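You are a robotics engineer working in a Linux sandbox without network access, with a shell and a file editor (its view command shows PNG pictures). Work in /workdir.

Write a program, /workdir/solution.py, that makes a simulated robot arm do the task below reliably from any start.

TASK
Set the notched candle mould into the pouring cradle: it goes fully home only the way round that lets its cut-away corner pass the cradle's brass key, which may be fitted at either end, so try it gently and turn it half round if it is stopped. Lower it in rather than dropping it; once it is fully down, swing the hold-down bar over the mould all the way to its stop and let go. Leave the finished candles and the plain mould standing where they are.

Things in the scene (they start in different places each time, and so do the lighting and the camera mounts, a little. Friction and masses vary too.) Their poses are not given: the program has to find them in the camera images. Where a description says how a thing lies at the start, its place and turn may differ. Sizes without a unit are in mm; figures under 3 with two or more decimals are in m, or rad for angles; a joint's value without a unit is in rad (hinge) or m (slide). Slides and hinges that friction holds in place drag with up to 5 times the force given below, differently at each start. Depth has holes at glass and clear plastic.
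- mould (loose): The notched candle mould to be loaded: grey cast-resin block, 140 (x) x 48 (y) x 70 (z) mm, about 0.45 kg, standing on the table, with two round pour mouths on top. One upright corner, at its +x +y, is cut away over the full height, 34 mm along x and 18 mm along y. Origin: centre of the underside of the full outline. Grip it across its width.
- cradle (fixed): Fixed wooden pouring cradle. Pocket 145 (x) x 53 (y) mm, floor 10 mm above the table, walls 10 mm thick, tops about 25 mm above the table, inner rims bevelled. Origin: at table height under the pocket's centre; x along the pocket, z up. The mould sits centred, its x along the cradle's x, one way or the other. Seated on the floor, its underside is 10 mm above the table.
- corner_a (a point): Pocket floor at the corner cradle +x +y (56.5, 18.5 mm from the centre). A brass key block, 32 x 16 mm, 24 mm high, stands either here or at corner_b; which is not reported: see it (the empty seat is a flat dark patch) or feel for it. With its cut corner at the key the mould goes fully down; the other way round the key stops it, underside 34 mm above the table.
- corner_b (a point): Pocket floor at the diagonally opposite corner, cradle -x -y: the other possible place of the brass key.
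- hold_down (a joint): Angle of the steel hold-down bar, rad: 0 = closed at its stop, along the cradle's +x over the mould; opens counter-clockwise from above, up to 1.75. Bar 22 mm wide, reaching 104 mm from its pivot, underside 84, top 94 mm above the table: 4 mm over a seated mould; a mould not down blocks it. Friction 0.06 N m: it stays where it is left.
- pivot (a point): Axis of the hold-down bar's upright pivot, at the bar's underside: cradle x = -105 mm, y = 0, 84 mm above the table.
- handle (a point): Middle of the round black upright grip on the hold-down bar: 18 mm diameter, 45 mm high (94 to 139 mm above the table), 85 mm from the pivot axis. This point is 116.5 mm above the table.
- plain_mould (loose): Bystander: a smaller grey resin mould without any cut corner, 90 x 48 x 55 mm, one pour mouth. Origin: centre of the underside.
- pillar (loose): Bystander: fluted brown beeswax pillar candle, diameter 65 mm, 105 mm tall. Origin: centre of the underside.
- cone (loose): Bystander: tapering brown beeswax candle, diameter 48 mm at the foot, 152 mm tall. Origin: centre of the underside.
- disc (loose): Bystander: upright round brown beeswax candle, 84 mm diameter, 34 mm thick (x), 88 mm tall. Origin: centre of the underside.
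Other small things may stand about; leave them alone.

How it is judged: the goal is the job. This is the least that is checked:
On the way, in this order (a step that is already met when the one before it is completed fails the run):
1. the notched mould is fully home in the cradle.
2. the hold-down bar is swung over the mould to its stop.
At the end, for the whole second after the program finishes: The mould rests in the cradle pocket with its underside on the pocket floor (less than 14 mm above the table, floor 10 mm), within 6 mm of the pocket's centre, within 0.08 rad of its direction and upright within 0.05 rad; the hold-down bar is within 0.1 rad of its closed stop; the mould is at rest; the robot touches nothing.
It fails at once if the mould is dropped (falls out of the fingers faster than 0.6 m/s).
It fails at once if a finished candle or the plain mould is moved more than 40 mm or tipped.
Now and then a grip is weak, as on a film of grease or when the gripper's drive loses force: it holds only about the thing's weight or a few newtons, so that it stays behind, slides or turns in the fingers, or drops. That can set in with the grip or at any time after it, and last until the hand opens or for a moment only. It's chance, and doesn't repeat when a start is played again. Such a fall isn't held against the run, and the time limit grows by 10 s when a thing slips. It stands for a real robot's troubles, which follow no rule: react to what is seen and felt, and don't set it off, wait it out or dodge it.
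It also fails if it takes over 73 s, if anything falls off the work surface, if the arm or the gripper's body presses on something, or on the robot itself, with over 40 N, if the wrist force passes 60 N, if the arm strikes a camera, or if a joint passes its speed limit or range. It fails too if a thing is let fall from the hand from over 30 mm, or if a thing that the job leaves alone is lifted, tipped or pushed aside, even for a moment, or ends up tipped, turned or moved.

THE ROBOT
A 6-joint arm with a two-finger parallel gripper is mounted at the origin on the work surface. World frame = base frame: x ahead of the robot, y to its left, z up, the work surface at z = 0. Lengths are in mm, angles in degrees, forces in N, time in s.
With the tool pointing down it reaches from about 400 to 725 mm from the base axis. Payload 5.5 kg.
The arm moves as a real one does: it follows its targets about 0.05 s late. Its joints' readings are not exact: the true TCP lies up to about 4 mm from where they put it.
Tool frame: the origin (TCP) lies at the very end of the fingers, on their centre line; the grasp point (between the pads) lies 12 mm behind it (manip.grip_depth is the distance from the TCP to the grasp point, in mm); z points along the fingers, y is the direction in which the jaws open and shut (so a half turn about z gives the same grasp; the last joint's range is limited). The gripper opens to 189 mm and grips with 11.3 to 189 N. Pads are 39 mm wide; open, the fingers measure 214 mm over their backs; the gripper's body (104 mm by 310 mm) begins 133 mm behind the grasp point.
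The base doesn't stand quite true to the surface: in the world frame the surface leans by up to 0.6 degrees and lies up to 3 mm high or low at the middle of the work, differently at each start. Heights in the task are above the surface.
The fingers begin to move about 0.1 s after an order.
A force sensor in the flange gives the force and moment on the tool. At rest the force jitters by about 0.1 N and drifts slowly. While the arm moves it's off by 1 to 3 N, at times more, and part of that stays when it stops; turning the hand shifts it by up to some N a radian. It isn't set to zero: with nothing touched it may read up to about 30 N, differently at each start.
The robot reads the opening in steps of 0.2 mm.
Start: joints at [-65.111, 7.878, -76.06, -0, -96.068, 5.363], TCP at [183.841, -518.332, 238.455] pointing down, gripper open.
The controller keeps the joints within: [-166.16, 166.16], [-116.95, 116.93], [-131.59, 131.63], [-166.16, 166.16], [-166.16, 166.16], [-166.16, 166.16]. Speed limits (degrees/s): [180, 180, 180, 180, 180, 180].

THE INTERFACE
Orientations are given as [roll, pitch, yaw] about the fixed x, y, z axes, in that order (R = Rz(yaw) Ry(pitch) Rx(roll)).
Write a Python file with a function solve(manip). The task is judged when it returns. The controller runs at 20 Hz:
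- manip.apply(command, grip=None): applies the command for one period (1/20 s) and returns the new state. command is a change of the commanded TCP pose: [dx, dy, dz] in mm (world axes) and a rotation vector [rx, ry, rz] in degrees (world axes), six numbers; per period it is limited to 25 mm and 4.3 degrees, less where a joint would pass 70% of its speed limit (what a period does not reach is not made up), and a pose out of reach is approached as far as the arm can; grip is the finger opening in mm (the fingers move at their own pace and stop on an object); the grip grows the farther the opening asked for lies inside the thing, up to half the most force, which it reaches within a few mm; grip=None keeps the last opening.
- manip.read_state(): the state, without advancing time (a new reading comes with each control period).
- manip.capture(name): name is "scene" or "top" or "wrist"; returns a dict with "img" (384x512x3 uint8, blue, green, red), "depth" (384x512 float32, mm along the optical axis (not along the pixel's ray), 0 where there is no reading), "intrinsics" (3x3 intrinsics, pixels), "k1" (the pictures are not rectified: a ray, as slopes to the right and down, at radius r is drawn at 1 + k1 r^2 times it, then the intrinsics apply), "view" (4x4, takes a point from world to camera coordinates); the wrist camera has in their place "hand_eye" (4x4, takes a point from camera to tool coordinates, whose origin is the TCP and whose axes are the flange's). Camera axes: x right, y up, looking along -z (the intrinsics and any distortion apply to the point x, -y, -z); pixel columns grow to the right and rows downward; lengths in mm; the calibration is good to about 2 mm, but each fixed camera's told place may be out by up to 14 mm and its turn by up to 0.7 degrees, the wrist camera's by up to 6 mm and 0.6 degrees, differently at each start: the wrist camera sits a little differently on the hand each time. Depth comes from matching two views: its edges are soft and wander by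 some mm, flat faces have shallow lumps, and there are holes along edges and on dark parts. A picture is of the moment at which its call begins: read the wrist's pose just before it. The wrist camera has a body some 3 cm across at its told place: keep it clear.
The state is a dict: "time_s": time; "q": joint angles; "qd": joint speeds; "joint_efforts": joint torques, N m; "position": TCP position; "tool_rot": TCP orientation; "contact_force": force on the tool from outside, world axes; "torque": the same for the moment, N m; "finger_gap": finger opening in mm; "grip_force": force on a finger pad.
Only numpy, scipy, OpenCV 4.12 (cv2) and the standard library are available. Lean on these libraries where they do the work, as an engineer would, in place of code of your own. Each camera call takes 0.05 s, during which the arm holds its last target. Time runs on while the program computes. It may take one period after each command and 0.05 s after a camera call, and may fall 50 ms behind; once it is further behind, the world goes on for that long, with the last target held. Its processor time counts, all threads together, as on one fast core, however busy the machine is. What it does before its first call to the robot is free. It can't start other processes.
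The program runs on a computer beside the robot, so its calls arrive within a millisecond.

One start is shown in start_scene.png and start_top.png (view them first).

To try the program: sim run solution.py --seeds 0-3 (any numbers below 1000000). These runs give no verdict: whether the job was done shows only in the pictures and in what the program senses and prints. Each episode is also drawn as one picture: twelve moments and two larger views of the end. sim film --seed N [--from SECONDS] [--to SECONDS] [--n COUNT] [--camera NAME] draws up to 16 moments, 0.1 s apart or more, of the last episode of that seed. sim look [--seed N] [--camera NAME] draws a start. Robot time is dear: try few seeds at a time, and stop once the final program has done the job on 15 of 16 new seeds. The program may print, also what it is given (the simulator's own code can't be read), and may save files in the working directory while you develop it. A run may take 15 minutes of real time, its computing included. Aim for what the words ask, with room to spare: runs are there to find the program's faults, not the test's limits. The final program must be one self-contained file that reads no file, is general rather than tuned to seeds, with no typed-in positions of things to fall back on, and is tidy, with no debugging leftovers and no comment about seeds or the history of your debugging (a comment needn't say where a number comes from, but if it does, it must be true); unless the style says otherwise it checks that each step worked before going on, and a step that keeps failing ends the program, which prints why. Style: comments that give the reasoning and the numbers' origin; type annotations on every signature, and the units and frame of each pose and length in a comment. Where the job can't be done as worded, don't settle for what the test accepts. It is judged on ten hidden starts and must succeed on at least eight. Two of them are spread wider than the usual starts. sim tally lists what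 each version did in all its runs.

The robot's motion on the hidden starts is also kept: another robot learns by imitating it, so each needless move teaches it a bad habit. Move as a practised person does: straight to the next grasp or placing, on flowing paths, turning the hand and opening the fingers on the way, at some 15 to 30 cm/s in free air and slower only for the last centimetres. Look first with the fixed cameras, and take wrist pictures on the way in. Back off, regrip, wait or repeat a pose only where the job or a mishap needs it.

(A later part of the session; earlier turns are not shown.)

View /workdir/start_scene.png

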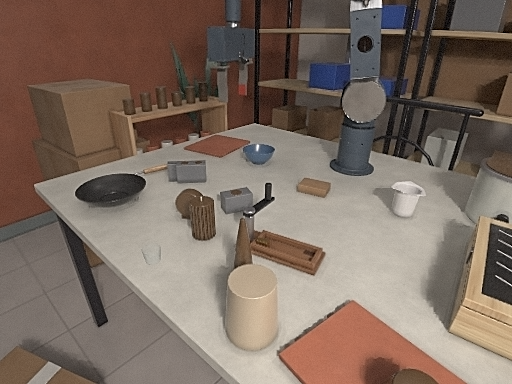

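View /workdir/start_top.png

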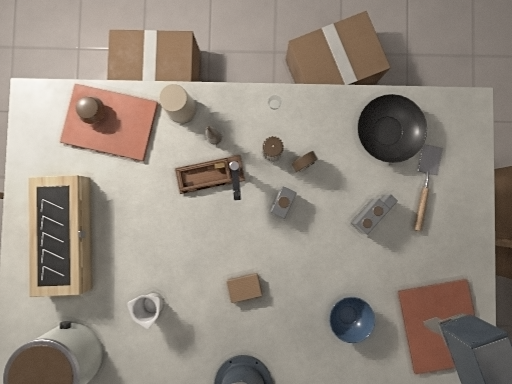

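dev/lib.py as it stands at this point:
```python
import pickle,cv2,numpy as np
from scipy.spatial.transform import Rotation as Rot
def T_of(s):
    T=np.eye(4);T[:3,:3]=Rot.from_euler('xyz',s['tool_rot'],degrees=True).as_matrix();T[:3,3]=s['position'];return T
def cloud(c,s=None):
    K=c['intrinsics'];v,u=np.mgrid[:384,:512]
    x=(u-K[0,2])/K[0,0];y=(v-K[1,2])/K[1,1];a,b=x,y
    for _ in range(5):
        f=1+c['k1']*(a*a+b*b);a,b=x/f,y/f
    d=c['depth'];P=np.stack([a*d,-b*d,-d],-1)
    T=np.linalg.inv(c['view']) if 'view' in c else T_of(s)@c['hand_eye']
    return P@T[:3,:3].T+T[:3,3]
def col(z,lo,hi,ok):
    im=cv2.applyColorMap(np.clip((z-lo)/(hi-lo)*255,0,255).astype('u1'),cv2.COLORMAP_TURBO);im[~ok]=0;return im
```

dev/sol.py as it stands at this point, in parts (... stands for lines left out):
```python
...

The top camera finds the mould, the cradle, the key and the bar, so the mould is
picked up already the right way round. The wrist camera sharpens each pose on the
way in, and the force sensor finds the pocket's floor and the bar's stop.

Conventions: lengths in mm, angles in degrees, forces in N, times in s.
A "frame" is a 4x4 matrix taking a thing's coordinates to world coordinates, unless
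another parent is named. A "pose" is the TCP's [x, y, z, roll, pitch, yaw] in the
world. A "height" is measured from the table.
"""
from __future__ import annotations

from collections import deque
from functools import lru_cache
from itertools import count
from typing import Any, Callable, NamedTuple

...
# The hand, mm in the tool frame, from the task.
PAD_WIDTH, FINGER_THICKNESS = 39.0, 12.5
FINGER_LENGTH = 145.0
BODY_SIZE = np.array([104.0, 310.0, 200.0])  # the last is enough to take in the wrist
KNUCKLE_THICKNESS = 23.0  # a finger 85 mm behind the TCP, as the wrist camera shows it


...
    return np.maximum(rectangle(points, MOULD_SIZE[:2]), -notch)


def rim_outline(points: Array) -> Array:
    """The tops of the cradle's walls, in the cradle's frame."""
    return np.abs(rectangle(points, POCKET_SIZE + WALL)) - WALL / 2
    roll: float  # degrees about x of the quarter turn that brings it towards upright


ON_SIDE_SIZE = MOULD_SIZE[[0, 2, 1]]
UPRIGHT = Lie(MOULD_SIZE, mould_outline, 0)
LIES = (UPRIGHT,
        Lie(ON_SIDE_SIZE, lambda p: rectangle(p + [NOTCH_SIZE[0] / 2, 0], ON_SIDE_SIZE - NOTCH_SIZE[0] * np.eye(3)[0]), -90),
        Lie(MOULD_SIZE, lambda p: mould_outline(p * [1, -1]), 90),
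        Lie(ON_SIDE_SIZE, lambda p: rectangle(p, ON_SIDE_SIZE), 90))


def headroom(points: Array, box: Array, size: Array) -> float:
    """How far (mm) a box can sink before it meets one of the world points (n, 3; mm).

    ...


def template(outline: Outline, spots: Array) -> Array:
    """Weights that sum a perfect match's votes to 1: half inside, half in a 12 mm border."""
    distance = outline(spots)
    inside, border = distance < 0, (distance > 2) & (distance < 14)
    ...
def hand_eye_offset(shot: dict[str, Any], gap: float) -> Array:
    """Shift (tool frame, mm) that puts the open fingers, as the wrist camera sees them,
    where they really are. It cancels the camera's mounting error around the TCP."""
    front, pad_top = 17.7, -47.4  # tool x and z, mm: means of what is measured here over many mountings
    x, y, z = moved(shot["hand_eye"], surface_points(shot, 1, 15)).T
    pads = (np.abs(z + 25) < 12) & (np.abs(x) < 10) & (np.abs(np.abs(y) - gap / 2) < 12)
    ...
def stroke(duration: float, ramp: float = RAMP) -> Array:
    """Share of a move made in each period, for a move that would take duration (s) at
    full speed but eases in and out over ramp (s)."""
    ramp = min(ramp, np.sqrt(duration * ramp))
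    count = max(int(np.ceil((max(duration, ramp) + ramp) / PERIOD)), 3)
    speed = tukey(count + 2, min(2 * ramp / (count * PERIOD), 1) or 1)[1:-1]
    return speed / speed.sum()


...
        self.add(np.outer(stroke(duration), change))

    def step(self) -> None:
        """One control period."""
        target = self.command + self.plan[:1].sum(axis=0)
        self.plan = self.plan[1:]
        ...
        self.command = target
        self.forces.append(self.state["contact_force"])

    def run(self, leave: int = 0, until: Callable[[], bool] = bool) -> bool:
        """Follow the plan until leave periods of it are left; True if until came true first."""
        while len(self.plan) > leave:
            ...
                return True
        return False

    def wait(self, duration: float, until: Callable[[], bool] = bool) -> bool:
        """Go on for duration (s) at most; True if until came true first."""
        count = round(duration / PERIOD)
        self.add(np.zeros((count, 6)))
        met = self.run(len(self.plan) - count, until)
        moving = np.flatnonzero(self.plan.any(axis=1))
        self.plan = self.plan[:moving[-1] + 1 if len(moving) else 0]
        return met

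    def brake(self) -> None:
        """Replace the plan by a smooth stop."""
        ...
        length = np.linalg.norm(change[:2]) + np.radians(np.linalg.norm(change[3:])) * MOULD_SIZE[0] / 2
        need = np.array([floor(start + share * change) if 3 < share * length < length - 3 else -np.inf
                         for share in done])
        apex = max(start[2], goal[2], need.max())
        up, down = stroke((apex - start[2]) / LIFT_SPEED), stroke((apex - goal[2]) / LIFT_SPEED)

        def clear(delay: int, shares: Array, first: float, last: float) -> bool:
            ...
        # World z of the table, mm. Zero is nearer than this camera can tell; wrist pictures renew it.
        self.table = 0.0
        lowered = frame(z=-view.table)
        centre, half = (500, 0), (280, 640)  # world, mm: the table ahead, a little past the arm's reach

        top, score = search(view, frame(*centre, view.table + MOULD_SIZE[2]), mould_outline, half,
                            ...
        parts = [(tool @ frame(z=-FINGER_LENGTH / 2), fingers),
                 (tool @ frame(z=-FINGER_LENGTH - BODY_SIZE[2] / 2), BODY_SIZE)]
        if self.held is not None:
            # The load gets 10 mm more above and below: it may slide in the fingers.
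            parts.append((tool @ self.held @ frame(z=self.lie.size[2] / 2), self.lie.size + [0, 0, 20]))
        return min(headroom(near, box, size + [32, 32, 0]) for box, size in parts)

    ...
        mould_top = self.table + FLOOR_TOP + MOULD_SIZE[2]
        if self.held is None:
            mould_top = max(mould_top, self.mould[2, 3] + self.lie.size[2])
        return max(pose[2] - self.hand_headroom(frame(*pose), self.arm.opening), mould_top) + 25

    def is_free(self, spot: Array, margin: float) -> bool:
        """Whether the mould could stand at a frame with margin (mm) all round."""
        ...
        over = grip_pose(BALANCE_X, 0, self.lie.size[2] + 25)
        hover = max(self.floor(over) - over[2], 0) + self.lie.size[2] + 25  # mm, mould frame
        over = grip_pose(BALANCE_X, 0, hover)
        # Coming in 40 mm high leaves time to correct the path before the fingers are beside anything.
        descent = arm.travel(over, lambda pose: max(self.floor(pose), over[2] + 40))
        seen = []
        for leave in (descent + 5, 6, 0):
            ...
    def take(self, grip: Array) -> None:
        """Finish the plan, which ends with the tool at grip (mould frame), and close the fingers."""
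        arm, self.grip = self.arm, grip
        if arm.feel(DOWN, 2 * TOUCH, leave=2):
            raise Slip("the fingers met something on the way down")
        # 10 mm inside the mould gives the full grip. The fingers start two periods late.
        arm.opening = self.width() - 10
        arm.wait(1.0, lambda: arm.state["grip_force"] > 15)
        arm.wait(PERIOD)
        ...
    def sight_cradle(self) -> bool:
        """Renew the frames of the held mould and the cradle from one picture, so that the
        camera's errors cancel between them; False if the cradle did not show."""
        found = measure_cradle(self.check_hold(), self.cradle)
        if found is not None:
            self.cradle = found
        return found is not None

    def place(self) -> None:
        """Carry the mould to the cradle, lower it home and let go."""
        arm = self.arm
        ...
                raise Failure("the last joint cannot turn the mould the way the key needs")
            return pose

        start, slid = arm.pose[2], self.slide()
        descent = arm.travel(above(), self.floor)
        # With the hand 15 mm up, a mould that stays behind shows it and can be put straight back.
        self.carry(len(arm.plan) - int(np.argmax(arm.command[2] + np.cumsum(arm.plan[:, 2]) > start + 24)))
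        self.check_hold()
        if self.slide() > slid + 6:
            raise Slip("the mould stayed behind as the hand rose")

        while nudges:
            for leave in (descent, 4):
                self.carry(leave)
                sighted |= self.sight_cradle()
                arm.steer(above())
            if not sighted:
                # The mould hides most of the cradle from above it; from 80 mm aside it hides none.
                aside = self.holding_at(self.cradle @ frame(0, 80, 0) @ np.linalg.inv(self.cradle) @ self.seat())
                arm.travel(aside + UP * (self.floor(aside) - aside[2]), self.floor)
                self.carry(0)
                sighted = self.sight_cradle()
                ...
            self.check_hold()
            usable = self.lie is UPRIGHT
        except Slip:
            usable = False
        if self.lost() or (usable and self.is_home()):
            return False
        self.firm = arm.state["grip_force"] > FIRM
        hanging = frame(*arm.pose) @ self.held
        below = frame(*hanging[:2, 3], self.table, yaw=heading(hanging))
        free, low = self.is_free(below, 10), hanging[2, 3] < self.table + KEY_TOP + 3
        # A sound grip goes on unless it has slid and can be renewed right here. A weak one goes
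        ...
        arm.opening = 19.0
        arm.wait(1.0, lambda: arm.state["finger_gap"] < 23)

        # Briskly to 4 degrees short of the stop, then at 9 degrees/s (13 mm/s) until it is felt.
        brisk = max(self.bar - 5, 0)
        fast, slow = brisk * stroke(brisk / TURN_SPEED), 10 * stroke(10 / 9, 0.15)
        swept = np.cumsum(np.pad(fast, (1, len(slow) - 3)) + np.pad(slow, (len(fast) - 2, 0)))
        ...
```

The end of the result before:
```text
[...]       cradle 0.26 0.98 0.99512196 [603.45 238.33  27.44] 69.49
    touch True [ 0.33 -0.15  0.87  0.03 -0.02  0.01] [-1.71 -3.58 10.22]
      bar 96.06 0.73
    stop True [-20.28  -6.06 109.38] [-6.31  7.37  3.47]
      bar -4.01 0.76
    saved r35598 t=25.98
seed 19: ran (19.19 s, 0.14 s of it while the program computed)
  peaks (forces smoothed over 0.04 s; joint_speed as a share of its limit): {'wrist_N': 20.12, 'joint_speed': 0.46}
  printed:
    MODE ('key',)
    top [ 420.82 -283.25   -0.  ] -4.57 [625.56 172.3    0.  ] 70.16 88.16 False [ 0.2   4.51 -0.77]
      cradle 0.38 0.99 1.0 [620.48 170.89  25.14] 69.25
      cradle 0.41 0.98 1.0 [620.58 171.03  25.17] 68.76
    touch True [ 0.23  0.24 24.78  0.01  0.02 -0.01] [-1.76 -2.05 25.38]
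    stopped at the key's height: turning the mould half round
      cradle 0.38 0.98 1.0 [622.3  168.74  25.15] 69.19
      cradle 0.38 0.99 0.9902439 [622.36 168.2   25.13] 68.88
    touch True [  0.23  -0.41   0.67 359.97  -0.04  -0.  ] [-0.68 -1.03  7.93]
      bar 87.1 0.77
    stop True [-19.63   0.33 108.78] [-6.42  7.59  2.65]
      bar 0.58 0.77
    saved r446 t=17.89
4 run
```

```bash
cd /workdir; rm -rf data/claim; (cat dev/sol.py dev/tail.py dev/inj2.py; echo "MODES=[('weak',0.2,9,47.7),('weak',1.2,9,47.5),('weak',2.5,9,47.7),('weak',1.6,.1,47.9)]") > dev/run.py; sim run dev/run.py --seeds 20-23 | grep -v -E "drawn|grip \[|cradle 0"
```

```text
seed 20: ran (17.71 s, 0.21 s of it while the program computed)
  peaks (forces smoothed over 0.04 s; joint_speed as a share of its limit): {'wrist_N': 12.29, 'joint_speed': 0.46}
  printed:
    MODE ('weak', 1.6, 0.1, 47.9)
    top [587.85   6.74   0.  ] -101.0 [485.47 222.65   0.  ] 91.61 76.36 True [-0.92  0.7   2.44]
    look 3.05 [565.5  -13.89 173.63] -0.27
      mould (array([587.42,   0.38,   0.03]), -99.69136793450545, 0.4348090273891508)
    look 3.35 [591.     9.2  136.52] -0.33
      mould (array([587.83,   1.19,  -0.03]), -99.58226636468926, 0.3934779624907318)
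    look 4.91 [583.31   5.33  38.63] -0.4
      held [ 4.91  0.01 30.28] [-179.92   -0.45   -0.3 ] -0.45
    the grip went weak
    look 6.36 [548.11  88.32 171.83] -1.1
      held [ 5.11 -0.7  30.26] [-179.3    -0.38   -0.05] -0.38
    look 6.51 [547.84  88.88 171.52] -1.07
      held [ 4.67 -0.62 30.33] [-179.63   -0.37    0.75] -0.37
    look 8.41 [487.55 210.44 142.64] -2.25
      held [ 5.11 -0.16 30.28] [-179.74    0.17   -0.08] 0.17
    look 8.81 [487.8  209.71  83.2 ] -2.28
      held [ 5.45 -0.41 30.26] [-179.72    0.16    0.11] 0.16
    touch True [  0.16  -0.15   0.75 359.99  -0.05  -0.03] [-2.64  1.85 12.33]
    look 10.46 [487.11 207.1   38.73] -2.29
      held [ 4.62 -0.03 30.28] [-179.77   -0.04    0.07] -0.04
    look 12.66 [407.78 131.9  170.42] -2.18
      bar 76.17 0.73
    stop True [-20.07  -2.   109.04] [-9.79  0.41  6.96]
    look 16.36 [488.86 192.73 162.19] -2.09
      bar -1.09 0.77
    WEAK 2 [(6.1583, 9), (6.2083, 4)] (6.2083, 4)
    saved r52731 t=16.41
seed 21: ran (19.42 s, 0.07 s of it while the program computed)
  peaks (forces smoothed over 0.04 s; joint_speed as a share of its limit): {'wrist_N': 10.01, 'joint_speed': 0.43}
  printed:
    MODE ('weak', 0.2, 9, 47.7)
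    top [ 547.9  -284.06   -0.  ] 6.91 [636.06 184.7    0.  ] 70.68 79.45 True [-3.29  0.11  2.89]
    look 2.08 [ 516.43 -301.67  178.43] 2.59
      mould (array([ 533.29, -292.03,    2.68]), 6.121849982860151, 1.0211171546965037)
    look 2.42 [ 541.15 -286.64  128.91] 2.07
      mould (array([ 533.8 , -292.87,    2.12]), 6.2797314003364635, 0.3281454031095386)
    look 3.92 [ 523.83 -291.45   40.84] 1.92
      held [ 2.67  0.43 30.53] [179.97  -0.37  -0.04] -0.37
    the grip went weak
    look 4.17 [ 528.5  -293.55   85.99] 2.03
      held [ 2.64  0.03 30.54] [-179.97   -0.36    0.07] -0.36
    look 6.83 [ 528.91 -293.75   32.44] 1.87
      mould (array([ 532.92, -293.08,    1.92]), 6.264373126054435, 0.3544059008341821)
    look 7.58 [ 523.55 -291.39   41.53] 1.94
      held [ 3.38  0.23 29.51] [179.93  -0.39   0.11] -0.39
    look 10.03 [619.51 170.07 167.93] -0.54
      held [ 3.39  0.31 29.5 ] [179.47  -0.48   0.61] -0.49
    look 10.57 [621.33 173.52  84.44] -0.9
      held [ 3.42  0.2  29.51] [179.56  -0.43   0.46] -0.44
    touch True [-0.01  0.01  0.1   0.01 -0.06  0.  ] [-1.17 -0.91 11.12]
    look 12.28 [619.71 171.92  38.7 ] -1.1
      held [ 3.74  0.24 29.51] [179.59  -0.34   0.32] -0.35
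    look 14.43 [516.27 119.61 171.28] 0.62
      bar 77.94 0.78
    stop True [-20.07  -0.28 108.93] [-6.28  7.02  1.49]
    look 18.07 [615.29 155.59 163.63] -0.43
      bar -0.43 0.78
    saved r12433 t=18.12
seed 22: ran (16.02 s, 0.07 s of it while the program computed)
  peaks (forces smoothed over 0.04 s; joint_speed as a share of its limit): {'wrist_N': 10.93, 'joint_speed': 0.46}
  printed:
    MODE ('weak', 1.2, 9, 47.5)
    top [ 528.55 -261.47    0.  ] 4.74 [524.74 187.92   0.  ] 97.52 81.66 True [ 0.88 -0.09 -2.79]
    look 2.07 [ 499.72 -281.04  179.03] -1.68
      mould (array([ 530.31, -258.39,   -1.17]), 4.65236575730838, 0.8134282645198649)
    look 2.37 [ 525.35 -260.58  134.57] -1.77
      mould (array([ 529.45, -258.46,   -1.21]), 4.757178803858733, 0.40516123395841386)
    look 3.87 [ 519.4  -256.76   37.64] -1.54
      held [ 3.74 -0.36 30.08] [-179.65   -0.31    0.58] -0.31
    the grip went weak
    look 5.02 [528.26 -62.73 173.14] -2.48
      held [ 3.71 -0.16 30.11] [-179.8    -0.44    0.38] -0.44
    look 5.17 [527.65 -61.22 172.52] -2.43
      held [ 3.85 -0.16 30.08] [-179.96   -0.44    0.85] -0.44
    look 6.57 [525.82 186.23 162.75] -3.11
      held [ 3.71  0.08 30.1 ] [179.66  -0.66   0.59] -0.66
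    look 7.12 [525.71 188.64  81.97] -3.01
      held [ 3.66 -0.16 30.15] [179.89  -0.75   0.11] -0.75
    touch True [  0.07   0.03   0.68 359.99  -0.06   0.  ] [-1.72 -2.65 11.98]
    look 8.72 [523.83 188.76  37.82] -2.92
      held [ 3.82  0.03 30.08] [-179.98   -0.48    0.21] -0.48
    look 10.92 [454.43  96.09 169.44] -2.64
      bar 81.53 0.8
    stop True [-20.17  -0.52 108.92] [-6.48  2.93  3.48]
    look 14.67 [526.45 172.53 161.56] -3.08
      bar -0.61 0.81
    saved r1779 t=14.72
seed 23: ran (16.87 s, 0.17 s of it while the program computed)
  peaks (forces smoothed over 0.04 s; joint_speed as a share of its limit): {'wrist_N': 12.19, 'joint_speed': 0.43}
  printed:
    MODE ('weak', 2.5, 9, 47.7)
    top [516.7  -44.23   0.  ] 103.34 [542.13 299.44   0.  ] 72.55 84.26 False [0.9  0.03 4.82]
    look 2.67 [500.42 -74.65 178.61] 0.95
      mould (array([517.16, -40.38,   1.42]), 103.36968052643466, 0.3822797766934775)
    look 2.97 [518.76 -47.25 136.09] 0.92
      mould (array([516.65, -40.16,   1.37]), 103.08641053380894, 0.3745573243168536)
    look 4.52 [512.07 -45.28  40.11] 1.01
      held [-4.74  0.76 30.01] [-179.77   -0.1  -179.88] 0.1
    the grip went weak
    look 6.92 [543.82 302.73 169.61] -0.86
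      held [-4.54  0.43 30.06] [-179.95   -0.62  179.87] 0.62
    look 7.07 [543.85 303.24 169.49] -0.85
      held [-4.73  0.38 30.06] [179.95  -0.57 179.88] 0.57
    look 7.32 [543.33 305.78 166.35] -0.85
      held [-4.39  0.53 30.11] [180.    -0.53 179.65] 0.53
    look 7.92 [543.07 306.46  83.76] -0.8
      held [-4.63  0.29 30.09] [-179.99   -0.63 -179.96] 0.63
    touch True [  0.23  -0.06   0.59 359.98  -0.07  -0.  ] [-2.69 -0.6  15.46]
    look 9.57 [542.15 304.54  39.87] -0.72
      held [-5.29  0.72 30.06] [-179.8    -0.17 -179.95] 0.17
    look 11.77 [434.15 235.77 172.05] -0.9
      bar 83.84 0.77
    stop True [-20.09  -0.78 109.03] [-8.33  8.27  2.77]
    look 15.52 [535.36 280.87 163.63] -0.76
      bar 0.27 0.8
    saved r26005 t=15.57
4 run
```

```bash
cd /workdir; cat > dev/t4.py <<'E'
import sys,glob; sys.path.insert(0,'dev')
from lib import pickle,T_of
debug=lambda *a:None
exec(open('dev/sol.py').read())
np.set_printoptions(precision=1,suppress=True,linewidth=200)
for f in sorted(glob.glob('data/r*.pkl')):
    log,shots=pickle.load(open(f,'rb'))
    if len(shots)<9: continue
    he=frame(*hand_eye_offset(shots[1][2],188.55))@shots[1][2]['hand_eye']
    n,s,c=shots[-1];T=T_of(s);v=View(c,T@he,T[:3,3])
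    best=None
    rim,sc=search(v,frame(*T[:2,3],v.table+25,yaw=heading(T)),rim_outline,(40,20),[0],7);rim,a,b=refine(v,rim,rim_outline,7)
    top=max((search(v,rim@frame(z=55,yaw=y),mould_outline,(8,8),[0],7) for y in(0,180)),key=lambda r:r[1])[0]
    top,a2,b2=refine(v,top,mould_outline,6);off=np.linalg.inv(rim)@top
    r=v.relief(top,grid(60,20,2));h=80+np.nanmedian(r[np.abs(r)<8])
    # side force while sliding into the pocket
    print(f,off[:2,3],'%.1f'%((heading(off)+90)%180-90),'top %.1f'%h,'%.2f %.2f'%(a,a2))
log,shots=pickle.load(open('data/r46064.pkl','rb'))
t=np.array([s['time_s'] for c,g,s in log]);p=np.array([s['position'] for c,g,s in log])
v=np.linalg.norm(np.diff(p,axis=0),axis=1)/np.diff(t)
im=np.full((450,1500,3),255,'u1')
for y in(0,100,200,300): cv2.line(im,(0,420-y),(1500,420-y),(200,200,200))
for y,cl,tt in((v,(0,0,255),t[1:]),(p[:,2],(255,0,0),t),([s['finger_gap'] for c,g,s in log],(0,150,0),t)):
    cv2.polylines(im,[np.c_[tt*100,420-np.array(y)].astype(np.int32)],False,cl,2)
cv2.imwrite('dev/a.png',im)
E
python3 dev/t4.py
```

View /workdir/dev/a.png

```text
data/r0.pkl [ 1.  -1.2] 0.2 top 80.7 0.58 0.73
data/r1.pkl [-1.   0.2] -0.2 top 80.4 0.47 0.73
data/r12433.pkl [ 1.6 -1.4] 0.5 top 79.9 0.56 0.69
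data/r1779.pkl [ 1.5 -1.2] 0.1 top 80.4 0.55 0.71
data/r2.pkl [0.4 0.8] -0.6 top 80.0 0.32 0.65
data/r24271.pkl [ 1.  -0.8] -0.3 top 80.2 0.40 0.60
data/r26005.pkl [ 0.3 -0.2] -0.6 top 80.5 0.49 0.73
data/r3.pkl [1.  0.8] -0.4 top 80.7 0.29 0.61
data/r33543.pkl [1.3 0.1] 0.1 top 80.7 0.35 0.61
data/r35598.pkl [ 0.2 -2.1] -0.4 top 80.4 0.40 0.60
data/r36581.pkl [2.3 0.1] -0.3 top 80.3 0.30 0.62
data/r39873.pkl [-0.4  0.9] 0.5 top 80.3 0.32 0.64
data/r41800.pkl [-0.4  1.1] 0.9 top 80.2 0.32 0.65
data/r446.pkl [-0.5 -1.4] 0.2 top 80.4 0.57 0.68
data/r46064.pkl [0.9 0.3] -0.7 top 80.2 0.44 0.73
data/r4641.pkl [-0.  -0.9] 0.2 top 80.6 0.57 0.72
data/r52731.pkl [0.1 0.3] -1.2 top 80.1 0.51 0.70
data/r52739.pkl [-0.3 -0.9] -0.6 top 80.2 0.52 0.72
data/r52952.pkl [-0.4 -0.3] 0.2 top 80.5 0.38 0.63
data/r64762.pkl [1.9 1.3] -0.1 top 80.0 0.37 0.65
```

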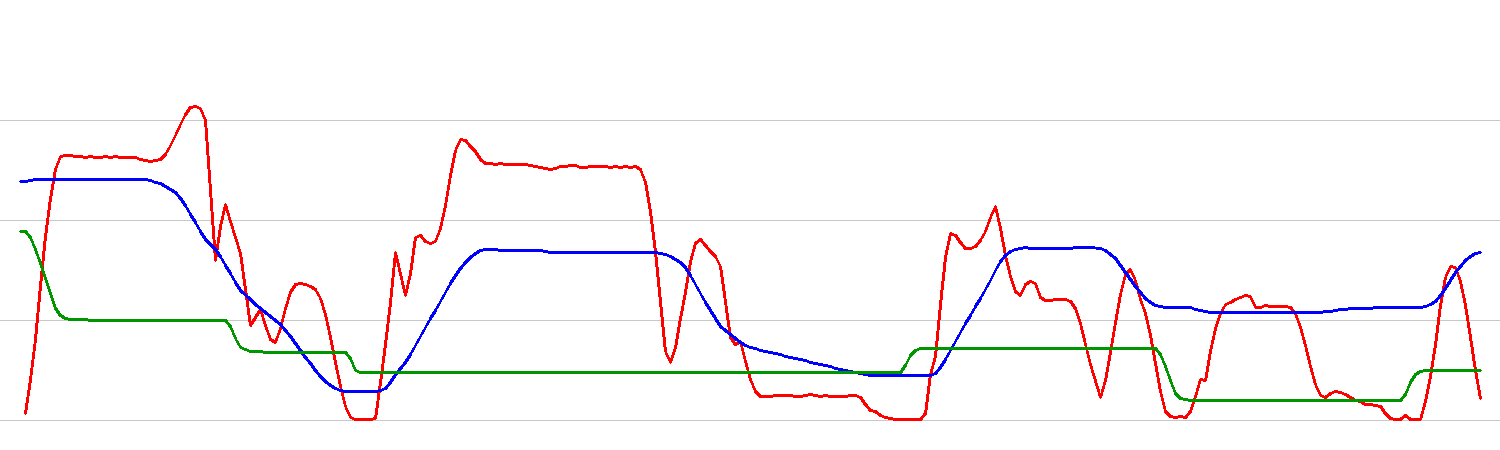

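```bash
cd /workdir; python3 - <<'E'
s=open('dev/sol.py').read()
def rep(a,b,n=1):
    global s
    assert s.count(a)==n,(s.count(a),a)
    s=s.replace(a,b)
rep("        apex = max(start[2], goal[2], need.max())\n","        # Going 10 mm higher than needed lets the strokes overlap, which rounds the corners.\n        apex = max(start[2], goal[2], need.max() + 10)\n")
rep('''            # The load gets 10 mm more above and below: it may slide in the fingers.
''','''            # The load gets 7 mm more above and below: it may slide in the fingers.
''')
rep("self.lie.size + [0, 0, 20]","self.lie.size + [0, 0, 14]")
rep('''        return max(pose[2] - self.hand_headroom(frame(*pose), self.arm.opening), mould_top) + 25
''','''        # 20 mm of air: the top camera reads the cone's tip up to 12 mm low.
        return max(pose[2] - self.hand_headroom(frame(*pose), self.arm.opening), mould_top) + 20
''')
rep("over[2] + 40))","over[2] + 35))")
rep("Coming in 40 mm high","Coming in 35 mm high")
rep("centre, half = (500, 0), (280, 640)","centre, half = (480, 0), (330, 640)")
rep("# Briskly to 4 degrees short","# Briskly to 3 degrees short")
rep("brisk = max(self.bar - 5, 0)","brisk = max(self.bar - 4, 0)")
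rep('''        if arm.feel(DOWN, 2 * TOUCH, leave=2):
''','''        if arm.feel(DOWN, 2 * TOUCH, leave=2):
            arm.steer(arm.goal + 15 * UP)
            arm.run()
''')
rep('''        try:
            self.check_hold()
            usable = self.lie is UPRIGHT
        except Slip:
            usable = False
''','''        usable = False
        if self.lie is UPRIGHT:
            with suppress(Slip):
                self.check_hold()
                usable = True
''')
rep("from collections import deque\n","from collections import deque\nfrom contextlib import suppress\n")
rep("until: Callable[[], bool] = bool","until: Callable[[], bool] = lambda: False",2)
rep('''    ramp = min(ramp, np.sqrt(duration * ramp))
    count = max(int(np.ceil((max(duration, ramp) + ramp) / PERIOD)), 3)
    speed = tukey(count + 2, min(2 * ramp / (count * PERIOD), 1) or 1)[1:-1]
''','''    # A move too short to reach full speed keeps the same acceleration.
    total = duration + ramp if duration > ramp else 2 * np.sqrt(duration * ramp)
    periods = max(int(np.ceil(total / PERIOD)), 3)
    speed = tukey(periods + 2, min(2 * ramp / (periods * PERIOD), 1))[1:-1]
''')
rep('''        count = round(duration / PERIOD)
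        self.add(np.zeros((count, 6)))
        met = self.run(len(self.plan) - count, until)
        moving = np.flatnonzero(self.plan.any(axis=1))
        self.plan = self.plan[:moving[-1] + 1 if len(moving) else 0]
        return met
''','''        for _ in range(round(duration / PERIOD)):
            self.step()
            if until():
                return True
        return False
''')
rep('''        """One control period."""''','''        """One control period: the plan's next step, or none if it is empty."""''')
a=s.index("ON_SIDE_SIZE = ");b=s.index("def headroom(")
s=s[:a]+'''ON_SIDE_SIZE = MOULD_SIZE[[0, 2, 1]]
UPRIGHT = Lie(MOULD_SIZE, mould_outline, 0)
LIES = (UPRIGHT,
        Lie(ON_SIDE_SIZE, notched_side_outline, -90),
        Lie(MOULD_SIZE, underside_outline, 90),
        Lie(ON_SIDE_SIZE, plain_side_outline, 90))


'''+s[b:]
rep('''def rim_outline(''','''def underside_outline(points: Array) -> Array:
    """The mould's underside, turned up: the top's mirror image."""
    return mould_outline(points * [1, -1])


def plain_side_outline(points: Array) -> Array:
    """The mould's side away from the notch, turned up."""
    return rectangle(points, MOULD_SIZE[[0, 2]])


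def notched_side_outline(points: Array) -> Array:
    """The mould's other side, turned up: the notch shortens it at +x."""
    return rectangle(points + [NOTCH_SIZE[0] / 2, 0], MOULD_SIZE[[0, 2]] - [NOTCH_SIZE[0], 0])


def rim_outline(''')
rep('''        self.carry(len(arm.plan) - int(np.argmax(arm.command[2] + np.cumsum(arm.plan[:, 2]) > start + 24)))
''','''        lifted = np.cumsum(arm.plan[:, 2]) > 24  # the arm runs some 9 mm behind its plan
        self.carry(len(lifted) - int(np.argmax(lifted)))
''')
rep("start, slid = arm.pose[2], self.slide()","slid = self.slide()")
rep('''                aside = self.holding_at(self.cradle @ frame(0, 80, 0) @ np.linalg.inv(self.cradle) @ self.seat())
''','''                aside = self.holding_at(frame(*(80 * self.cradle[:3, 1])) @ self.seat())
''')
rep("from 80 mm aside it hides none","80 mm aside it hides far less")
rep("# tool x and z, mm: means of what is measured here over many mountings","# tool x and z, mm: the means of this measurement over 12 mountings")
rep("BODY_SIZE = np.array([104.0, 310.0, 200.0])  # the last is enough to take in the wrist","BODY_SIZE = np.array([104.0, 310.0, 200.0])  # the length is not given; 200 covers all that gets low")
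rep("KNUCKLE_THICKNESS = 23.0  # a finger 85 mm behind the TCP, as the wrist camera shows it","KNUCKLE_THICKNESS = 23.0  # not given: about what the wrist camera shows 85 mm behind the TCP")
rep("half inside, half in a 12 mm border.\"\"\"","half inside the outline, half in a\n    12 mm border. spots: (..., 2), mm in the outline's frame.\"\"\"")
rep('''A "frame" is a 4x4 matrix taking a thing's coordinates to world coordinates, unless
another parent is named. A "pose" is the TCP's [x, y, z, roll, pitch, yaw] in the
world. A "height" is measured from the table.''','''A "frame" is a 4x4 matrix (mm) taking a thing's coordinates to world coordinates, unless
another parent is named; things have the origins and axes that the task gives them.
A "pose" is the TCP's [x, y, z, roll, pitch, yaw] in the world (mm, degrees).''')
rep('''way in, and the force sensor finds the pocket's floor and the bar's stop.
''','''way in, and the force sensor finds the pocket's floor and the bar's stop. If the key
stops the mould after all, it is turned half round; if it slips, it is gripped anew,
and stood up again if it has toppled.
''')
open('dev/sol.py','w').write(s)
open('solution.py','w').write(''.join(l for l in s.splitlines(True) if '#DBG' not in l))
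E
awk 'length>112{print FILENAME": "FNR": "length}' solution.py; cat solution.py
```

```text
solution.py: 528: 113
"""Seat the notched candle mould in its cradle and swing the hold-down bar over it.

The top camera finds the mould, the cradle, the key and the bar, so the mould is
picked up already the right way round. The wrist camera sharpens each pose on the
way in, and the force sensor finds the pocket's floor and the bar's stop. If the key
stops the mould after all, it is turned half round; if it slips, it is gripped anew,
and stood up again if it has toppled.

Conventions: lengths in mm, angles in degrees, forces in N, times in s.
A "frame" is a 4x4 matrix (mm) taking a thing's coordinates to world coordinates, unless
another parent is named; things have the origins and axes that the task gives them.
A "pose" is the TCP's [x, y, z, roll, pitch, yaw] in the world (mm, degrees).
"""
from __future__ import annotations

from collections import deque
from contextlib import suppress
from functools import lru_cache
from itertools import count
from typing import Any, Callable, NamedTuple

import cv2
import numpy as np
from scipy.optimize import least_squares
from scipy.signal.windows import tukey
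from scipy.spatial import KDTree
from scipy.spatial.transform import Rotation

Array = np.ndarray
Outline = Callable[[Array], Array]  # (..., 2) points -> signed distance, mm, negative inside

# Sizes from the task, mm, each in the thing's own frame.
MOULD_SIZE = np.array([140.0, 48.0, 70.0])
NOTCH_SIZE = np.array([34.0, 18.0])
POCKET_SIZE = np.array([145.0, 53.0])
WALL = 10.0
KEY_AT = np.array([56.5, 18.5])
PIVOT_X = -105.0
BAR_LENGTH, BAR_WIDTH, HANDLE_RADIUS = 104.0, 22.0, 85.0
# Heights above the table from the task, mm.
FLOOR_TOP, RIM_TOP, KEY_TOP, BAR_TOP, HANDLE_TOP, TALLEST = 10.0, 25.0, 34.0, 94.0, 139.0, 152.0
BAR_RANGE = 100.0  # degrees, the task's 1.75 rad
# The hand, mm in the tool frame, from the task.
PAD_WIDTH, FINGER_THICKNESS = 39.0, 12.5
FINGER_LENGTH = 145.0
BODY_SIZE = np.array([104.0, 310.0, 200.0])  # the length is not given; 200 covers all that gets low
KNUCKLE_THICKNESS = 23.0  # not given: about what the wrist camera shows 85 mm behind the TCP


class Failure(Exception):
    """A step that cannot be made to work; the message says why."""


# ---------------------------------------------------------------- geometry

def frame(x: float = 0, y: float = 0, z: float = 0,
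          roll: float = 0, pitch: float = 0, yaw: float = 0) -> Array:
    """4x4 matrix of a shift (mm) and a turn (degrees about the parent's fixed axes)."""
    matrix = np.eye(4)
    matrix[:3, :3] = Rotation.from_euler("xyz", [roll, pitch, yaw], degrees=True).as_matrix()
    matrix[:3, 3] = x, y, z
    return matrix


def moved(matrix: Array, points: Array) -> Array:
    """Points (..., 3; mm) taken from a frame's own coordinates to its parent's."""
    return points @ matrix[:3, :3].T + matrix[:3, 3]


def heading(matrix: Array) -> float:
    """Direction of a frame's x axis in its parent, seen from above, degrees."""
    return float(np.degrees(np.arctan2(matrix[1, 0], matrix[0, 0])))


def lean(matrix: Array) -> float:
    """Angle between a frame's z axis and its parent's, degrees."""
    return float(np.degrees(np.arccos(np.clip(matrix[2, 2], -1, 1))))


def levelled(matrix: Array) -> Array:
    """A measured frame with its lean taken out, if that is small enough to be noise."""
    return frame(*matrix[:3, 3], yaw=heading(matrix)) if lean(matrix) < 2.5 else matrix


def wrapped(angle: Array | float) -> Array | float:
    """Degrees brought into -180..180."""
    return (angle + 180) % 360 - 180


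def grid(half_x: float, half_y: float, pitch: float) -> Array:
    """(rows, columns, 2) points, mm, covering a rectangle centred on the origin."""
    nx, ny = int(half_x / pitch), int(half_y / pitch)
    return np.stack(np.meshgrid(np.arange(-nx, nx + 1), np.arange(-ny, ny + 1)), -1) * float(pitch)


def turned(points: Array, angle: float) -> Array:
    """Points (..., 2) turned counter-clockwise by an angle in degrees."""
    c, s = np.cos(np.radians(angle)), np.sin(np.radians(angle))
    return points @ np.array([[c, s], [-s, c]])


def rectangle(points: Array, size: Array) -> Array:
    """Signed distance (mm, square-cornered) of points to a centred rectangle."""
    return np.maximum(np.abs(points[..., 0]) - size[0] / 2, np.abs(points[..., 1]) - size[1] / 2)


def mould_outline(points: Array) -> Array:
    """The mould's top face, in the mould's frame."""
    notch = rectangle(points - MOULD_SIZE[:2] / 2, 2 * NOTCH_SIZE)
    return np.maximum(rectangle(points, MOULD_SIZE[:2]), -notch)


def underside_outline(points: Array) -> Array:
    """The mould's underside, turned up: the top's mirror image."""
    return mould_outline(points * [1, -1])


def plain_side_outline(points: Array) -> Array:
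    """The mould's side away from the notch, turned up."""
    return rectangle(points, MOULD_SIZE[[0, 2]])


def notched_side_outline(points: Array) -> Array:
    """The mould's other side, turned up: the notch shortens it at +x."""
    return rectangle(points + [NOTCH_SIZE[0] / 2, 0], MOULD_SIZE[[0, 2]] - [NOTCH_SIZE[0], 0])


def rim_outline(points: Array) -> Array:
    """The tops of the cradle's walls, in the cradle's frame."""
    return np.abs(rectangle(points, POCKET_SIZE + WALL)) - WALL / 2


def bar_outline(points: Array) -> Array:
    """The bar's top face, with the origin at the pivot and x along the bar."""
    return rectangle(points - [BAR_LENGTH / 2, 0], np.array([BAR_LENGTH, BAR_WIDTH]))


class Lie(NamedTuple):
    """One way the mould can rest. Its frame then has x along the mould's own x, z out of
    the upper face, and the origin in the middle of the lower face."""
    size: Array  # mm along that frame's axes
    outline: Outline  # of the upper face
    roll: float  # degrees about x of the quarter turn that brings it towards upright


ON_SIDE_SIZE = MOULD_SIZE[[0, 2, 1]]
UPRIGHT = Lie(MOULD_SIZE, mould_outline, 0)
LIES = (UPRIGHT,
        Lie(ON_SIDE_SIZE, notched_side_outline, -90),
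        Lie(MOULD_SIZE, underside_outline, 90),
        Lie(ON_SIDE_SIZE, plain_side_outline, 90))


def headroom(points: Array, box: Array, size: Array) -> float:
    """How far (mm) a box can sink before it meets one of the world points (n, 3; mm).

    box: its frame, with the origin in its middle; size: mm along its axes.
    """
    local, up = moved(np.linalg.inv(box), points), box[2, :3] + 1e-9
    # Where the plumb line through each point crosses the box's three pairs of faces.
    middle, half = -local / up, np.abs(size / 2 / up)
    enter, leave = (middle - half).max(axis=1), (middle + half).min(axis=1)
    return float(enter[enter < leave].min(initial=np.inf))


def fit_plane(points: Array, bands: tuple[float, ...]) -> Array:
    """[a, b, c] of z = a x + b y + c through most of the points (n, 3; mm).

    Starts level at the median and refits to the points within each narrower band (mm).
    """
    terms = np.column_stack([points[:, :2], np.ones(len(points))])
    plane = np.array([0, 0, np.median(points[:, 2])])
    for band in bands:
        near = np.abs(points[:, 2] - terms @ plane) < band
        plane = np.linalg.lstsq(terms[near], points[near, 2], rcond=None)[0]
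    return plane


def onto_plane(plane: Array) -> Array:
    """Frame lying in the plane z = a x + b y + c, above its parent's origin."""
    slope_x, slope_y = np.degrees(np.arctan(plane[:2]))
    return frame(z=plane[2], roll=slope_y, pitch=-slope_x)


# ---------------------------------------------------------------- seeing

@lru_cache
def pixel_rays(intrinsics: tuple[float, ...], k1: float, shape: tuple[int, int]) -> Array:
    """Each pixel's ray in camera coordinates, scaled to unit depth."""
    pixels = np.stack(np.meshgrid(np.arange(shape[1]), np.arange(shape[0])), -1).astype(np.float32)
    slopes = cv2.undistortPoints(pixels.reshape(-1, 1, 2), np.reshape(intrinsics, (3, 3)),
                                 np.array([k1, 0, 0, 0])).reshape(*shape, 2)
    return np.dstack([slopes[..., 0], -slopes[..., 1], -np.ones(shape, np.float32)])


def surface_points(shot: dict[str, Any], stride: int, jump: float) -> Array:
    """Every stride-th pixel as a point (n, 3; mm) in camera coordinates.

    Where the depth changes by more than jump (mm) among neighbouring pixels, the
    readings float between an edge and what is behind it; those are left out.
    """
    depth = shot["depth"]
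    rays = pixel_rays(tuple(shot["intrinsics"].flat), shot["k1"], depth.shape)
    change = cv2.morphologyEx(cv2.medianBlur(depth, 3), cv2.MORPH_GRADIENT, np.ones((3, 3)))
    some = np.s_[::stride, ::stride]
    solid = (depth[some] > 0) & (change[some] < jump)
    return rays[some][solid] * depth[some][solid, None]


class View:
    """A depth picture, with its camera turned so that the table comes out level."""

    def __init__(self, shot: dict[str, Any], camera: Array, about: Array) -> None:
        """camera: its frame as told; about: the world point (mm) whose place is trusted most."""
        self.shot = shot
        points = moved(camera, surface_points(shot, 5, 15))
        # The told errors of camera and table put the table within 40 mm of z = 0.
        plane = fit_plane(points[np.abs(points[:, 2]) < 40] - about, (15, 8, 5, 3, 3))
        level = onto_plane(plane * [1, 1, 0]).T
        self.camera = frame(*about) @ level @ frame(*-about) @ camera
        self.table = float(about[2] + plane[2])  # world z, mm

    def points(self, stride: int, jump: float) -> Array:
        """What is seen, as world points (n, 3; mm); see surface_points."""
        return moved(self.camera, surface_points(self.shot, stride, jump))

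    def relief(self, face: Array, spots: Array) -> Array:
        """How far (mm) above a frame's xy plane lies what is seen towards each spot on it.

        spots: (rows, columns, 2), mm in that frame. NaN where there is no reading.
        """
        to_camera = np.linalg.inv(self.camera) @ face
        local = spots @ to_camera[:3, :2].T + to_camera[:3, 3]
        distance = -local[..., 2]
        right, down = local[..., 0] / distance, -local[..., 1] / distance
        bend = 1 + self.shot["k1"] * np.minimum(right ** 2 + down ** 2, 2)
        k = self.shot["intrinsics"]
        depth = cv2.remap(self.shot["depth"], np.float32(k[0, 0] * right * bend + k[0, 2]),
                          np.float32(k[1, 1] * down * bend + k[1, 2]), cv2.INTER_NEAREST)
        camera_height = np.linalg.inv(to_camera)[2, 3]
        return np.where(depth > 0, camera_height * (1 - depth / distance), np.nan)

    def votes(self, face: Array, spots: Array, slack: float) -> Array:
        """Per spot: +1 if a surface lies there within slack (mm), -1 if the camera sees
        past it, 0 if it is hidden or has no reading."""
        relief = self.relief(face, spots)
        return np.float32(np.abs(relief) <= slack) - np.float32(relief < -slack)


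def template(outline: Outline, spots: Array) -> Array:
    """Weights that sum a perfect match's votes to 1: half inside the outline, half in a
    12 mm border. spots: (..., 2), mm in the outline's frame."""
    distance = outline(spots)
    inside, border = distance < 0, (distance > 2) & (distance < 14)
    return np.float32(inside / inside.sum() - border / border.sum()) / 2


def search(view: View, face: Array, outline: Outline, half_size: tuple[float, float],
           angles: Array, slack: float) -> tuple[Array, float]:
    """Best match of an outline in a frame's xy plane: its frame, and a score up to 1.

    Tries shifts up to half_size (mm in that frame) and the turns given (degrees).
    """
    pitch, reach = 4, 104  # mm; the reach holds the cradle's rim and its border at any turn
    spots = grid(half_size[0] + reach, half_size[1] + reach, pitch)
    votes, patch = view.votes(face, spots, slack), grid(reach, reach, pitch)
    best = (-1.0, (0, 0), 0.0)
    for angle in angles:
        scores = cv2.matchTemplate(votes, template(outline, turned(patch, -angle)), cv2.TM_CCORR)
        _, score, _, where = cv2.minMaxLoc(scores)
        best = max(best, (score, where, angle))
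    score, (column, row), angle = best
    return face @ frame(*(spots[row, column] + reach), yaw=angle), score


def refine(view: View, face: Array, outline: Outline, slack: float) -> tuple[Array, float, float]:
    """Slide and turn a frame (right to some 6 mm) in its plane until its outline fits.

    Single depth edges wander, so the whole outline is fitted at once, along with a
    swelling that takes up the edges' softness. Returns the frame, the share of the
    outline's inside that is seen, and the share of the votes near it that agree.
    """
    spots = grid(96, 52, 1.25)
    spots, votes = spots.reshape(-1, 2), view.votes(face, spots, slack).ravel()

    def distance(fit: Array, at: Array) -> Array:
        return outline(turned(at - fit[:2], -fit[2])) - fit[3]

    fit = np.zeros(4)  # x, y, turn, swelling
    for softness, stride in ((3.0, 3), (1.5, 1)):
        near = np.flatnonzero((np.abs(distance(fit, spots)) < 3 * softness) & (votes != 0))[::stride]
        at, seen = spots[near], votes[near]
        # The fit itself is a weak residual: what the picture doesn't show stays as it was.
        fit = least_squares(lambda f: np.append(np.tanh(distance(f, at) / softness) + seen, 0.3 * f),
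                            fit, method="lm", x_scale=1.0, ftol=1e-4, max_nfev=60).x
    final = distance(fit, spots)
    telling = (np.abs(final) > 1.5) & (final < 8) & (votes != 0)
    agreement = np.sum(votes[telling] * final[telling] < 0) / max(telling.sum(), 1)
    return face @ frame(*fit[:2], yaw=fit[2]), float(np.mean(votes[final < 0] > 0)), float(agreement)


def key_evidence(view: View, cradle: Array) -> float:
    """From +1 (the key is seen at corner a and not at b) to -1 (the reverse)."""
    # The middle of the key's 32 x 16 mm top, which stands 24 mm over an empty seat.
    spots, face = grid(10, 3, 1), cradle @ frame(z=KEY_TOP)
    at_a, at_b = (view.votes(face, spots + side * KEY_AT, 11).mean() for side in (1, -1))
    return float(at_a - at_b) / 2


def bar_angle(view: View, cradle: Array) -> tuple[float, float]:
    """The bar's angle from its stop (degrees) and the score of that match, up to 1."""
    spots = grid(120, 120, 2.5)
    votes = view.votes(cradle @ frame(PIVOT_X, 0, BAR_TOP), spots, 10)
    arm = np.linalg.norm(spots, axis=-1) > BAR_WIDTH  # near the pivot all angles look alike
    spots, votes = spots[arm], votes[arm]
    angles = np.arange(-10, BAR_RANGE + 11, 2.0)
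    scores = np.array([votes @ template(bar_outline, turned(spots, -angle)) for angle in angles])
    peak = np.maximum(scores - 0.85 * scores.max(), 0) + 1e-9
    return float(np.average(angles, weights=peak)), float(scores.max())


def hand_eye_offset(shot: dict[str, Any], gap: float) -> Array:
    """Shift (tool frame, mm) that puts the open fingers, as the wrist camera sees them,
    where they really are. It cancels the camera's mounting error around the TCP."""
< truncated lines 326-778 >
...      raise Slip("the mould is not in the fingers as it was")
        self.mould, held = found, np.linalg.inv(tool) @ found
        # The pads keep the mould square across the jaws: it can only slide, and turn about them.
        side = 180 * round(heading(held) / 180)
        pitch = np.degrees(np.arctan2(-held[0, 2], -held[2, 2]))
        self.held = frame(*held[:3, 3], pitch=pitch if abs(pitch) > 1.5 else 0) @ frame(roll=180, yaw=side)
        # Tilting the hand further than this to level the mould would bring its body near the handle.
        if abs(pitch) > 15:
            raise Slip("the mould has turned in the fingers")
        return view

    def slide(self) -> float:
        """How far (mm) the mould has slid out of the fingers since it was gripped."""
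        return float(self.held[2, 3] - self.grip[2, 3])

    def holding_at(self, mould: Array) -> Array:
        """The pose that brings the held mould to a frame."""
        return self.arm.pose_of(mould @ np.linalg.inv(self.held))

    def lower(self, drop: float, beyond: float = 4.0) -> bool:
        """Run on from the plan into a gentle descent onto something expected drop (mm) below
        the plan's end, going up to beyond (mm) further; True if anything is felt."""
        arm = self.arm
        # Heights come out right to 2 mm, so the creep begins 3 mm early.
        for length, speed in ((max(drop - 3, 0), TRY_SPEED), (3 + beyond, TOUCH_SPEED)):
            arm.add(np.outer(stroke(length / speed, 0.15), -length * UP), max(len(arm.plan) - 3, 0))
        return arm.feel(DOWN, TOUCH)

    def release(self, opening: float) -> None:
        """Open the fingers to an opening (mm), and wait until they are half way there."""
        arm = self.arm
        enough = min((arm.state["finger_gap"] + opening) / 2, opening - 2)
        arm.opening, self.held = opening, None
        if not arm.wait(1.0, lambda: arm.state["finger_gap"] > enough):
            raise Failure("the fingers do not open")

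    def put(self, pose: Array) -> None:
        """Carry the mould to the pose at which it meets the table, and let go."""
        self.arm.travel(pose + 14 * UP, self.floor)
        self.carry(3)
        self.lower(9, beyond=12)  # a long creep: with the hand leaning, heights are out by up to 5 mm
        self.release(self.width() + 20)

    def sight_cradle(self) -> bool:
        """Renew the frames of the held mould and the cradle from one picture, so that the
        camera's errors cancel between them; False if the cradle did not show."""
        found = measure_cradle(self.check_hold(), self.cradle)
        if found is not None:
            self.cradle = found
        return found is not None

    def place(self) -> None:
        """Carry the mould to the cradle, lower it home and let go."""
        arm = self.arm
        poised = KEY_TOP - FLOOR_TOP + 6  # mm above home: just clear of the key
        # Places to try it, mm in the mould's frame: the middle, then aside by the pocket's play.
        nudges = [(0, 0), (0, 2.5), (0, -2.5), (2.5, 0), (-2.5, 0)]
        half_turns, sighted = 0, False

        def above() -> Array:
            """The pose from which the mould is tried."""
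            pose = self.holding_at(self.seat() @ frame(*nudges[0], poised))
            if abs(arm.wrist_angle(pose)) > WRIST_RANGE + 2:
                raise Failure("the last joint cannot turn the mould the way the key needs")
            return pose

        slid = self.slide()
        descent = arm.travel(above(), self.floor)
        # With the hand 15 mm up, a mould that stays behind shows it and can be put straight back.
        lifted = np.cumsum(arm.plan[:, 2]) > 24  # the arm runs some 9 mm behind its plan
        self.carry(len(lifted) - int(np.argmax(lifted)))
        self.check_hold()
        if self.slide() > slid + 6:
            raise Slip("the mould stayed behind as the hand rose")

        while nudges:
            for leave in (descent, 4):
                self.carry(leave)
                sighted |= self.sight_cradle()
                arm.steer(above())
            if not sighted:
                # The mould hides most of the cradle from above it; 80 mm aside it hides far less.
                aside = self.holding_at(frame(*(80 * self.cradle[:3, 1])) @ self.seat())
                arm.travel(aside + UP * (self.floor(aside) - aside[2]), self.floor)
                self.carry(0)
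                sighted = self.sight_cradle()
                if not sighted:
                    raise Failure("the wrist camera does not show the cradle")
            else:
                self.carry(3)
                touched = self.lower(poised)
                self.check_hold()
                if self.is_home():
                    self.release(RELEASED)
                    return
                if self.mould[2, 3] - self.table > (KEY_TOP + RIM_TOP) / 2 and half_turns < 2:
                    print("stopped at the key's height: turning the mould half round")
                    self.key_at_a, half_turns = not self.key_at_a, half_turns + 1
                else:
                    print("stopped short of the pocket's floor: trying a little aside")
                    nudges.pop(0)
            if nudges:
                descent = arm.travel(above(), self.floor)
        raise Failure("the mould will not go down into the pocket")

    # -- mishaps

    def recover(self) -> None:
        """After a slip: stop, and end with the mould either fit to carry on or found at rest."""
        arm = self.arm
        if self.lost():
            arm.halt(DOWN)  # it may have landed right under the fingers
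        arm.brake()
        arm.run()
        if self.held is not None and not self.lost() and self.keep_or_set_down():
            return
        self.release(self.width() + 12)
        if self.lie is not UPRIGHT or self.sight_mould() is None:
            self.survey()
            return
        x, y, z = moved(np.linalg.inv(self.mould), arm.pose[:3])
        if not self.is_home() and abs(x) < 40 and abs(y) < 6 and z < MOULD_SIZE[2] + 5:
            # It stands between the fingers, so there is no need to back off.
            arm.steer(arm.pose_of(self.mould @ self.grip))
            self.take(self.grip)

    def keep_or_set_down(self) -> bool:
        """With the mould still in the fingers after a slip: True if it is best carried on;
        otherwise it is lowered, by feel, until it stands."""
        arm = self.arm
        usable = False
        if self.lie is UPRIGHT:
            with suppress(Slip):
                self.check_hold()
                usable = True
        if self.lost() or (usable and self.is_home()):
            return False
        self.firm = arm.state["grip_force"] > FIRM
        hanging = frame(*arm.pose) @ self.held
        below = frame(*hanging[:2, 3], self.table, yaw=heading(hanging))
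        free, low = self.is_free(below, 10), hanging[2, 3] < self.table + KEY_TOP + 3
        # A sound grip goes on unless it has slid and can be renewed right here. A weak one goes
        # on only from above other things, where the cradle is the nearest place to set it down.
        if usable and ((self.slide() < 6 or not free) if self.firm else not (free or low)):
            return True
        pose = arm.goal if free or low else self.holding_at(self.origin)
        # However far it has slid, it is clear of the table while the TCP is its height above that.
        pose[2] = min(arm.goal[2], self.table + self.lie.size[2] + 8)
        arm.travel(pose, self.floor)
        if arm.run(3, self.lost):
            arm.halt(DOWN)
        else:
            self.lower(pose[2] - self.table - self.held[2, 3])
        self.mould = levelled(frame(*arm.pose) @ self.held)
        return False

    def survey(self) -> None:
        """Look for the mould from above, with the fingers out of the way."""
        arm = self.arm
        level = frame(*arm.goal[:2], self.table + 200, roll=180, yaw=arm.goal[5])
        last_heading = heading(level @ np.linalg.inv(self.grip))
        # The hand's body hides what lies behind it, so that is where to look next.
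        for back in (0, 130):
            arm.travel(arm.pose_of(level @ frame(-back)), self.floor)
            arm.run(until=lambda: arm.pose[2] > self.table + HANDLE_TOP + 25)
            arm.opening = 185.0
            arm.run()
            arm.wait(1.0, lambda: arm.state["finger_gap"] > 170)
            found = find_fallen_mould(self.look()[0], self.obstacles, last_heading)
            if found is not None:
                self.mould, self.lie = found
                return
        raise Failure("the mould is not to be found, or stands on end")

    def roll_grip(self, spot: Array, turn: float) -> Array:
        """The tool's frame (in the mould's) across the mould's ends at a frame, its TCP in the
        mould's middle, leaning by turn (degrees) about the mould's x."""
        grips = [frame(z=self.lie.size[2] / 2, roll=turn) @ frame(roll=180, yaw=side) for side in (90, -90)]
        return min(grips, key=lambda grip: abs(self.arm.wrist_angle(self.arm.pose_of(spot @ grip))))

    def rolling_spot(self) -> Array:
        """The nearest frame on the table with room for the leaning hand to roll the mould.
        The mould points along the arm there, at middle reach, so the hand leans sideways."""
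        spots = [frame(yaw=bearing) @ frame(radius, 0, self.table, yaw=way)
                 for bearing in range(-48, 49, 6) for radius in (480, 520, 560) for way in (0, 180)]
        spots = [spot for spot in spots if spot[:3, 0] @ self.mould[:3, 0] >= 0]
        for spot in sorted(spots, key=lambda spot: np.linalg.norm(spot[:3, 3] - self.mould[:3, 3])):
            if self.is_free(spot, 45) and all(self.hand_headroom(spot @ self.roll_grip(spot, turn), 170) > 15
                                              for turn in (-45, 45)):
                return spot
        raise Failure("there is no room to stand the mould up")

    def roll_over(self) -> None:
        """One step in standing a toppled mould up: take it to a clear place or, once it is
        there, give it a quarter turn."""
        arm, spot = self.arm, self.rolling_spot()
        off = np.linalg.inv(spot) @ self.mould
        if np.linalg.norm(off[:3, 3]) > 12 or abs(heading(off)) > 10:
            self.pick(spot)
            self.put(self.holding_at(spot))
        else:
            # The hand takes it by its ends leaning 45 degrees one way, and sets it down leaning the other.
            grip = self.roll_grip(self.mould, -self.lie.roll / 2)
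            raised = self.mould @ frame(z=(self.lie.size[1] - self.lie.size[2]) / 2)
            end = arm.pose_of(raised @ self.roll_grip(self.mould, self.lie.roll / 2))
            arm.opening = MOULD_SIZE[0] + 30
            arm.travel(arm.pose_of(self.mould @ grip), self.floor)
            arm.run(10)
            self.take(grip)
            self.put(end)
        self.survey()

    # -- the hold-down bar

    def handle_pose(self, angle: float, side: float) -> Array:
        """The pose around the handle at a bar angle, with the tool turned by side from the bar (degrees)."""
        # 15 mm over the bar: the arm sags by up to 5 mm as it swings.
        return self.arm.pose_of(self.cradle @ frame(PIVOT_X, yaw=angle)
                                @ frame(HANDLE_RADIUS, 0, BAR_TOP + 15, roll=180, yaw=side))

    def handle_side(self) -> float:
        """The tool's turn from the bar (degrees). With the jaws along the swing a pad pushes
        the handle squarely; a skew is taken only to keep the last joint in range."""
        arm, options = self.arm, []
        for skew in (0, -15, 15, -30, 30):
            for side in (skew, skew + 180):
                start, end = self.handle_pose(self.bar, side), self.handle_pose(-7, side)
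                in_range = max(abs(arm.wrist_angle(start)), abs(arm.wrist_angle(end))) < WRIST_RANGE
                if in_range and 0 < start[5] - end[5] < 180:
                    options.append((abs(skew), abs(start[5] - arm.command[5]), side))
        return min(options)[-1]

    def close_bar(self) -> bool:
        """Swing the bar to its stop and let go; True if it is then seen to be there."""
        arm, side = self.arm, self.handle_side()
        arm.opening = RELEASED
        descent = arm.travel(self.handle_pose(self.bar, side), self.floor)
        arm.run(descent + 2)
        angle, score = bar_angle(self.look()[0], self.cradle)
        if score > 0.4:
            self.bar = angle
        # Aim 1 degree to the closing side, so the fingers never press the bar against its open end.
        arm.steer(self.handle_pose(self.bar - 1, side))
        arm.run(3)
        # 1 mm of play round the 18 mm handle: an arc that is a little off then strains nothing.
        arm.opening = 19.0
        arm.wait(1.0, lambda: arm.state["finger_gap"] < 23)

        # Briskly to 3 degrees short of the stop, then at 9 degrees/s (13 mm/s) until it is felt.
        brisk = max(self.bar - 4, 0)
        fast, slow = brisk * stroke(brisk / TURN_SPEED), 10 * stroke(10 / 9, 0.15)
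        swept = np.cumsum(np.pad(fast, (1, len(slow) - 3)) + np.pad(slow, (len(fast) - 2, 0)))
        arm.add(np.diff([self.handle_pose(self.bar - 1 - angle, side) for angle in swept], axis=0))
        # The bar drags with 3.5 N at most, and the sensor shifts by some N as the hand turns.
        free = arm.forces[-1]
        if arm.run(len(slow) - 2, lambda: np.linalg.norm(arm.forces[-1] - free) > 25):
            arm.halt(arm.plan[0, :3] / np.linalg.norm(arm.plan[0, :3]))
        stopped = arm.feel(-self.cradle[:3, 1], TOUCH)
        self.release(50.0)
        arm.steer(arm.goal + UP * (HANDLE_TOP - BAR_TOP + 10), LIFT_SPEED)
        arm.run()
        angle, score = bar_angle(self.look()[0], self.cradle)
        if score < 0.4:
            raise Failure("the wrist camera does not show the bar")
        self.bar = angle
        return angle < 2.5  # degrees: it is measured to about 1.5


def seat_mould(job: Job) -> None:
    """Get the mould home, carrying on from wherever a slip leaves it."""
    slipped = False
    for _ in range(10):
        try:
            if slipped:
                job.recover()
            slipped = False
            if job.held is None and job.is_home():
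                return
            if job.lie is not UPRIGHT:
                job.roll_over()
                continue
            if job.held is None:
                job.pick(job.seat())
            job.place()
            return
        except Slip as slip:
            print(slip)
            slipped = True
    raise Failure("the mould keeps slipping")


def solve(manip: Any) -> None:
    """Do the task, or print why it could not be done."""
    try:
        job = Job(manip)
        seat_mould(job)
        if not any(job.close_bar() for _ in range(3)):
            raise Failure("the bar does not reach its stop")
    except Failure as failure:
        print(f"giving up: {failure}")
```

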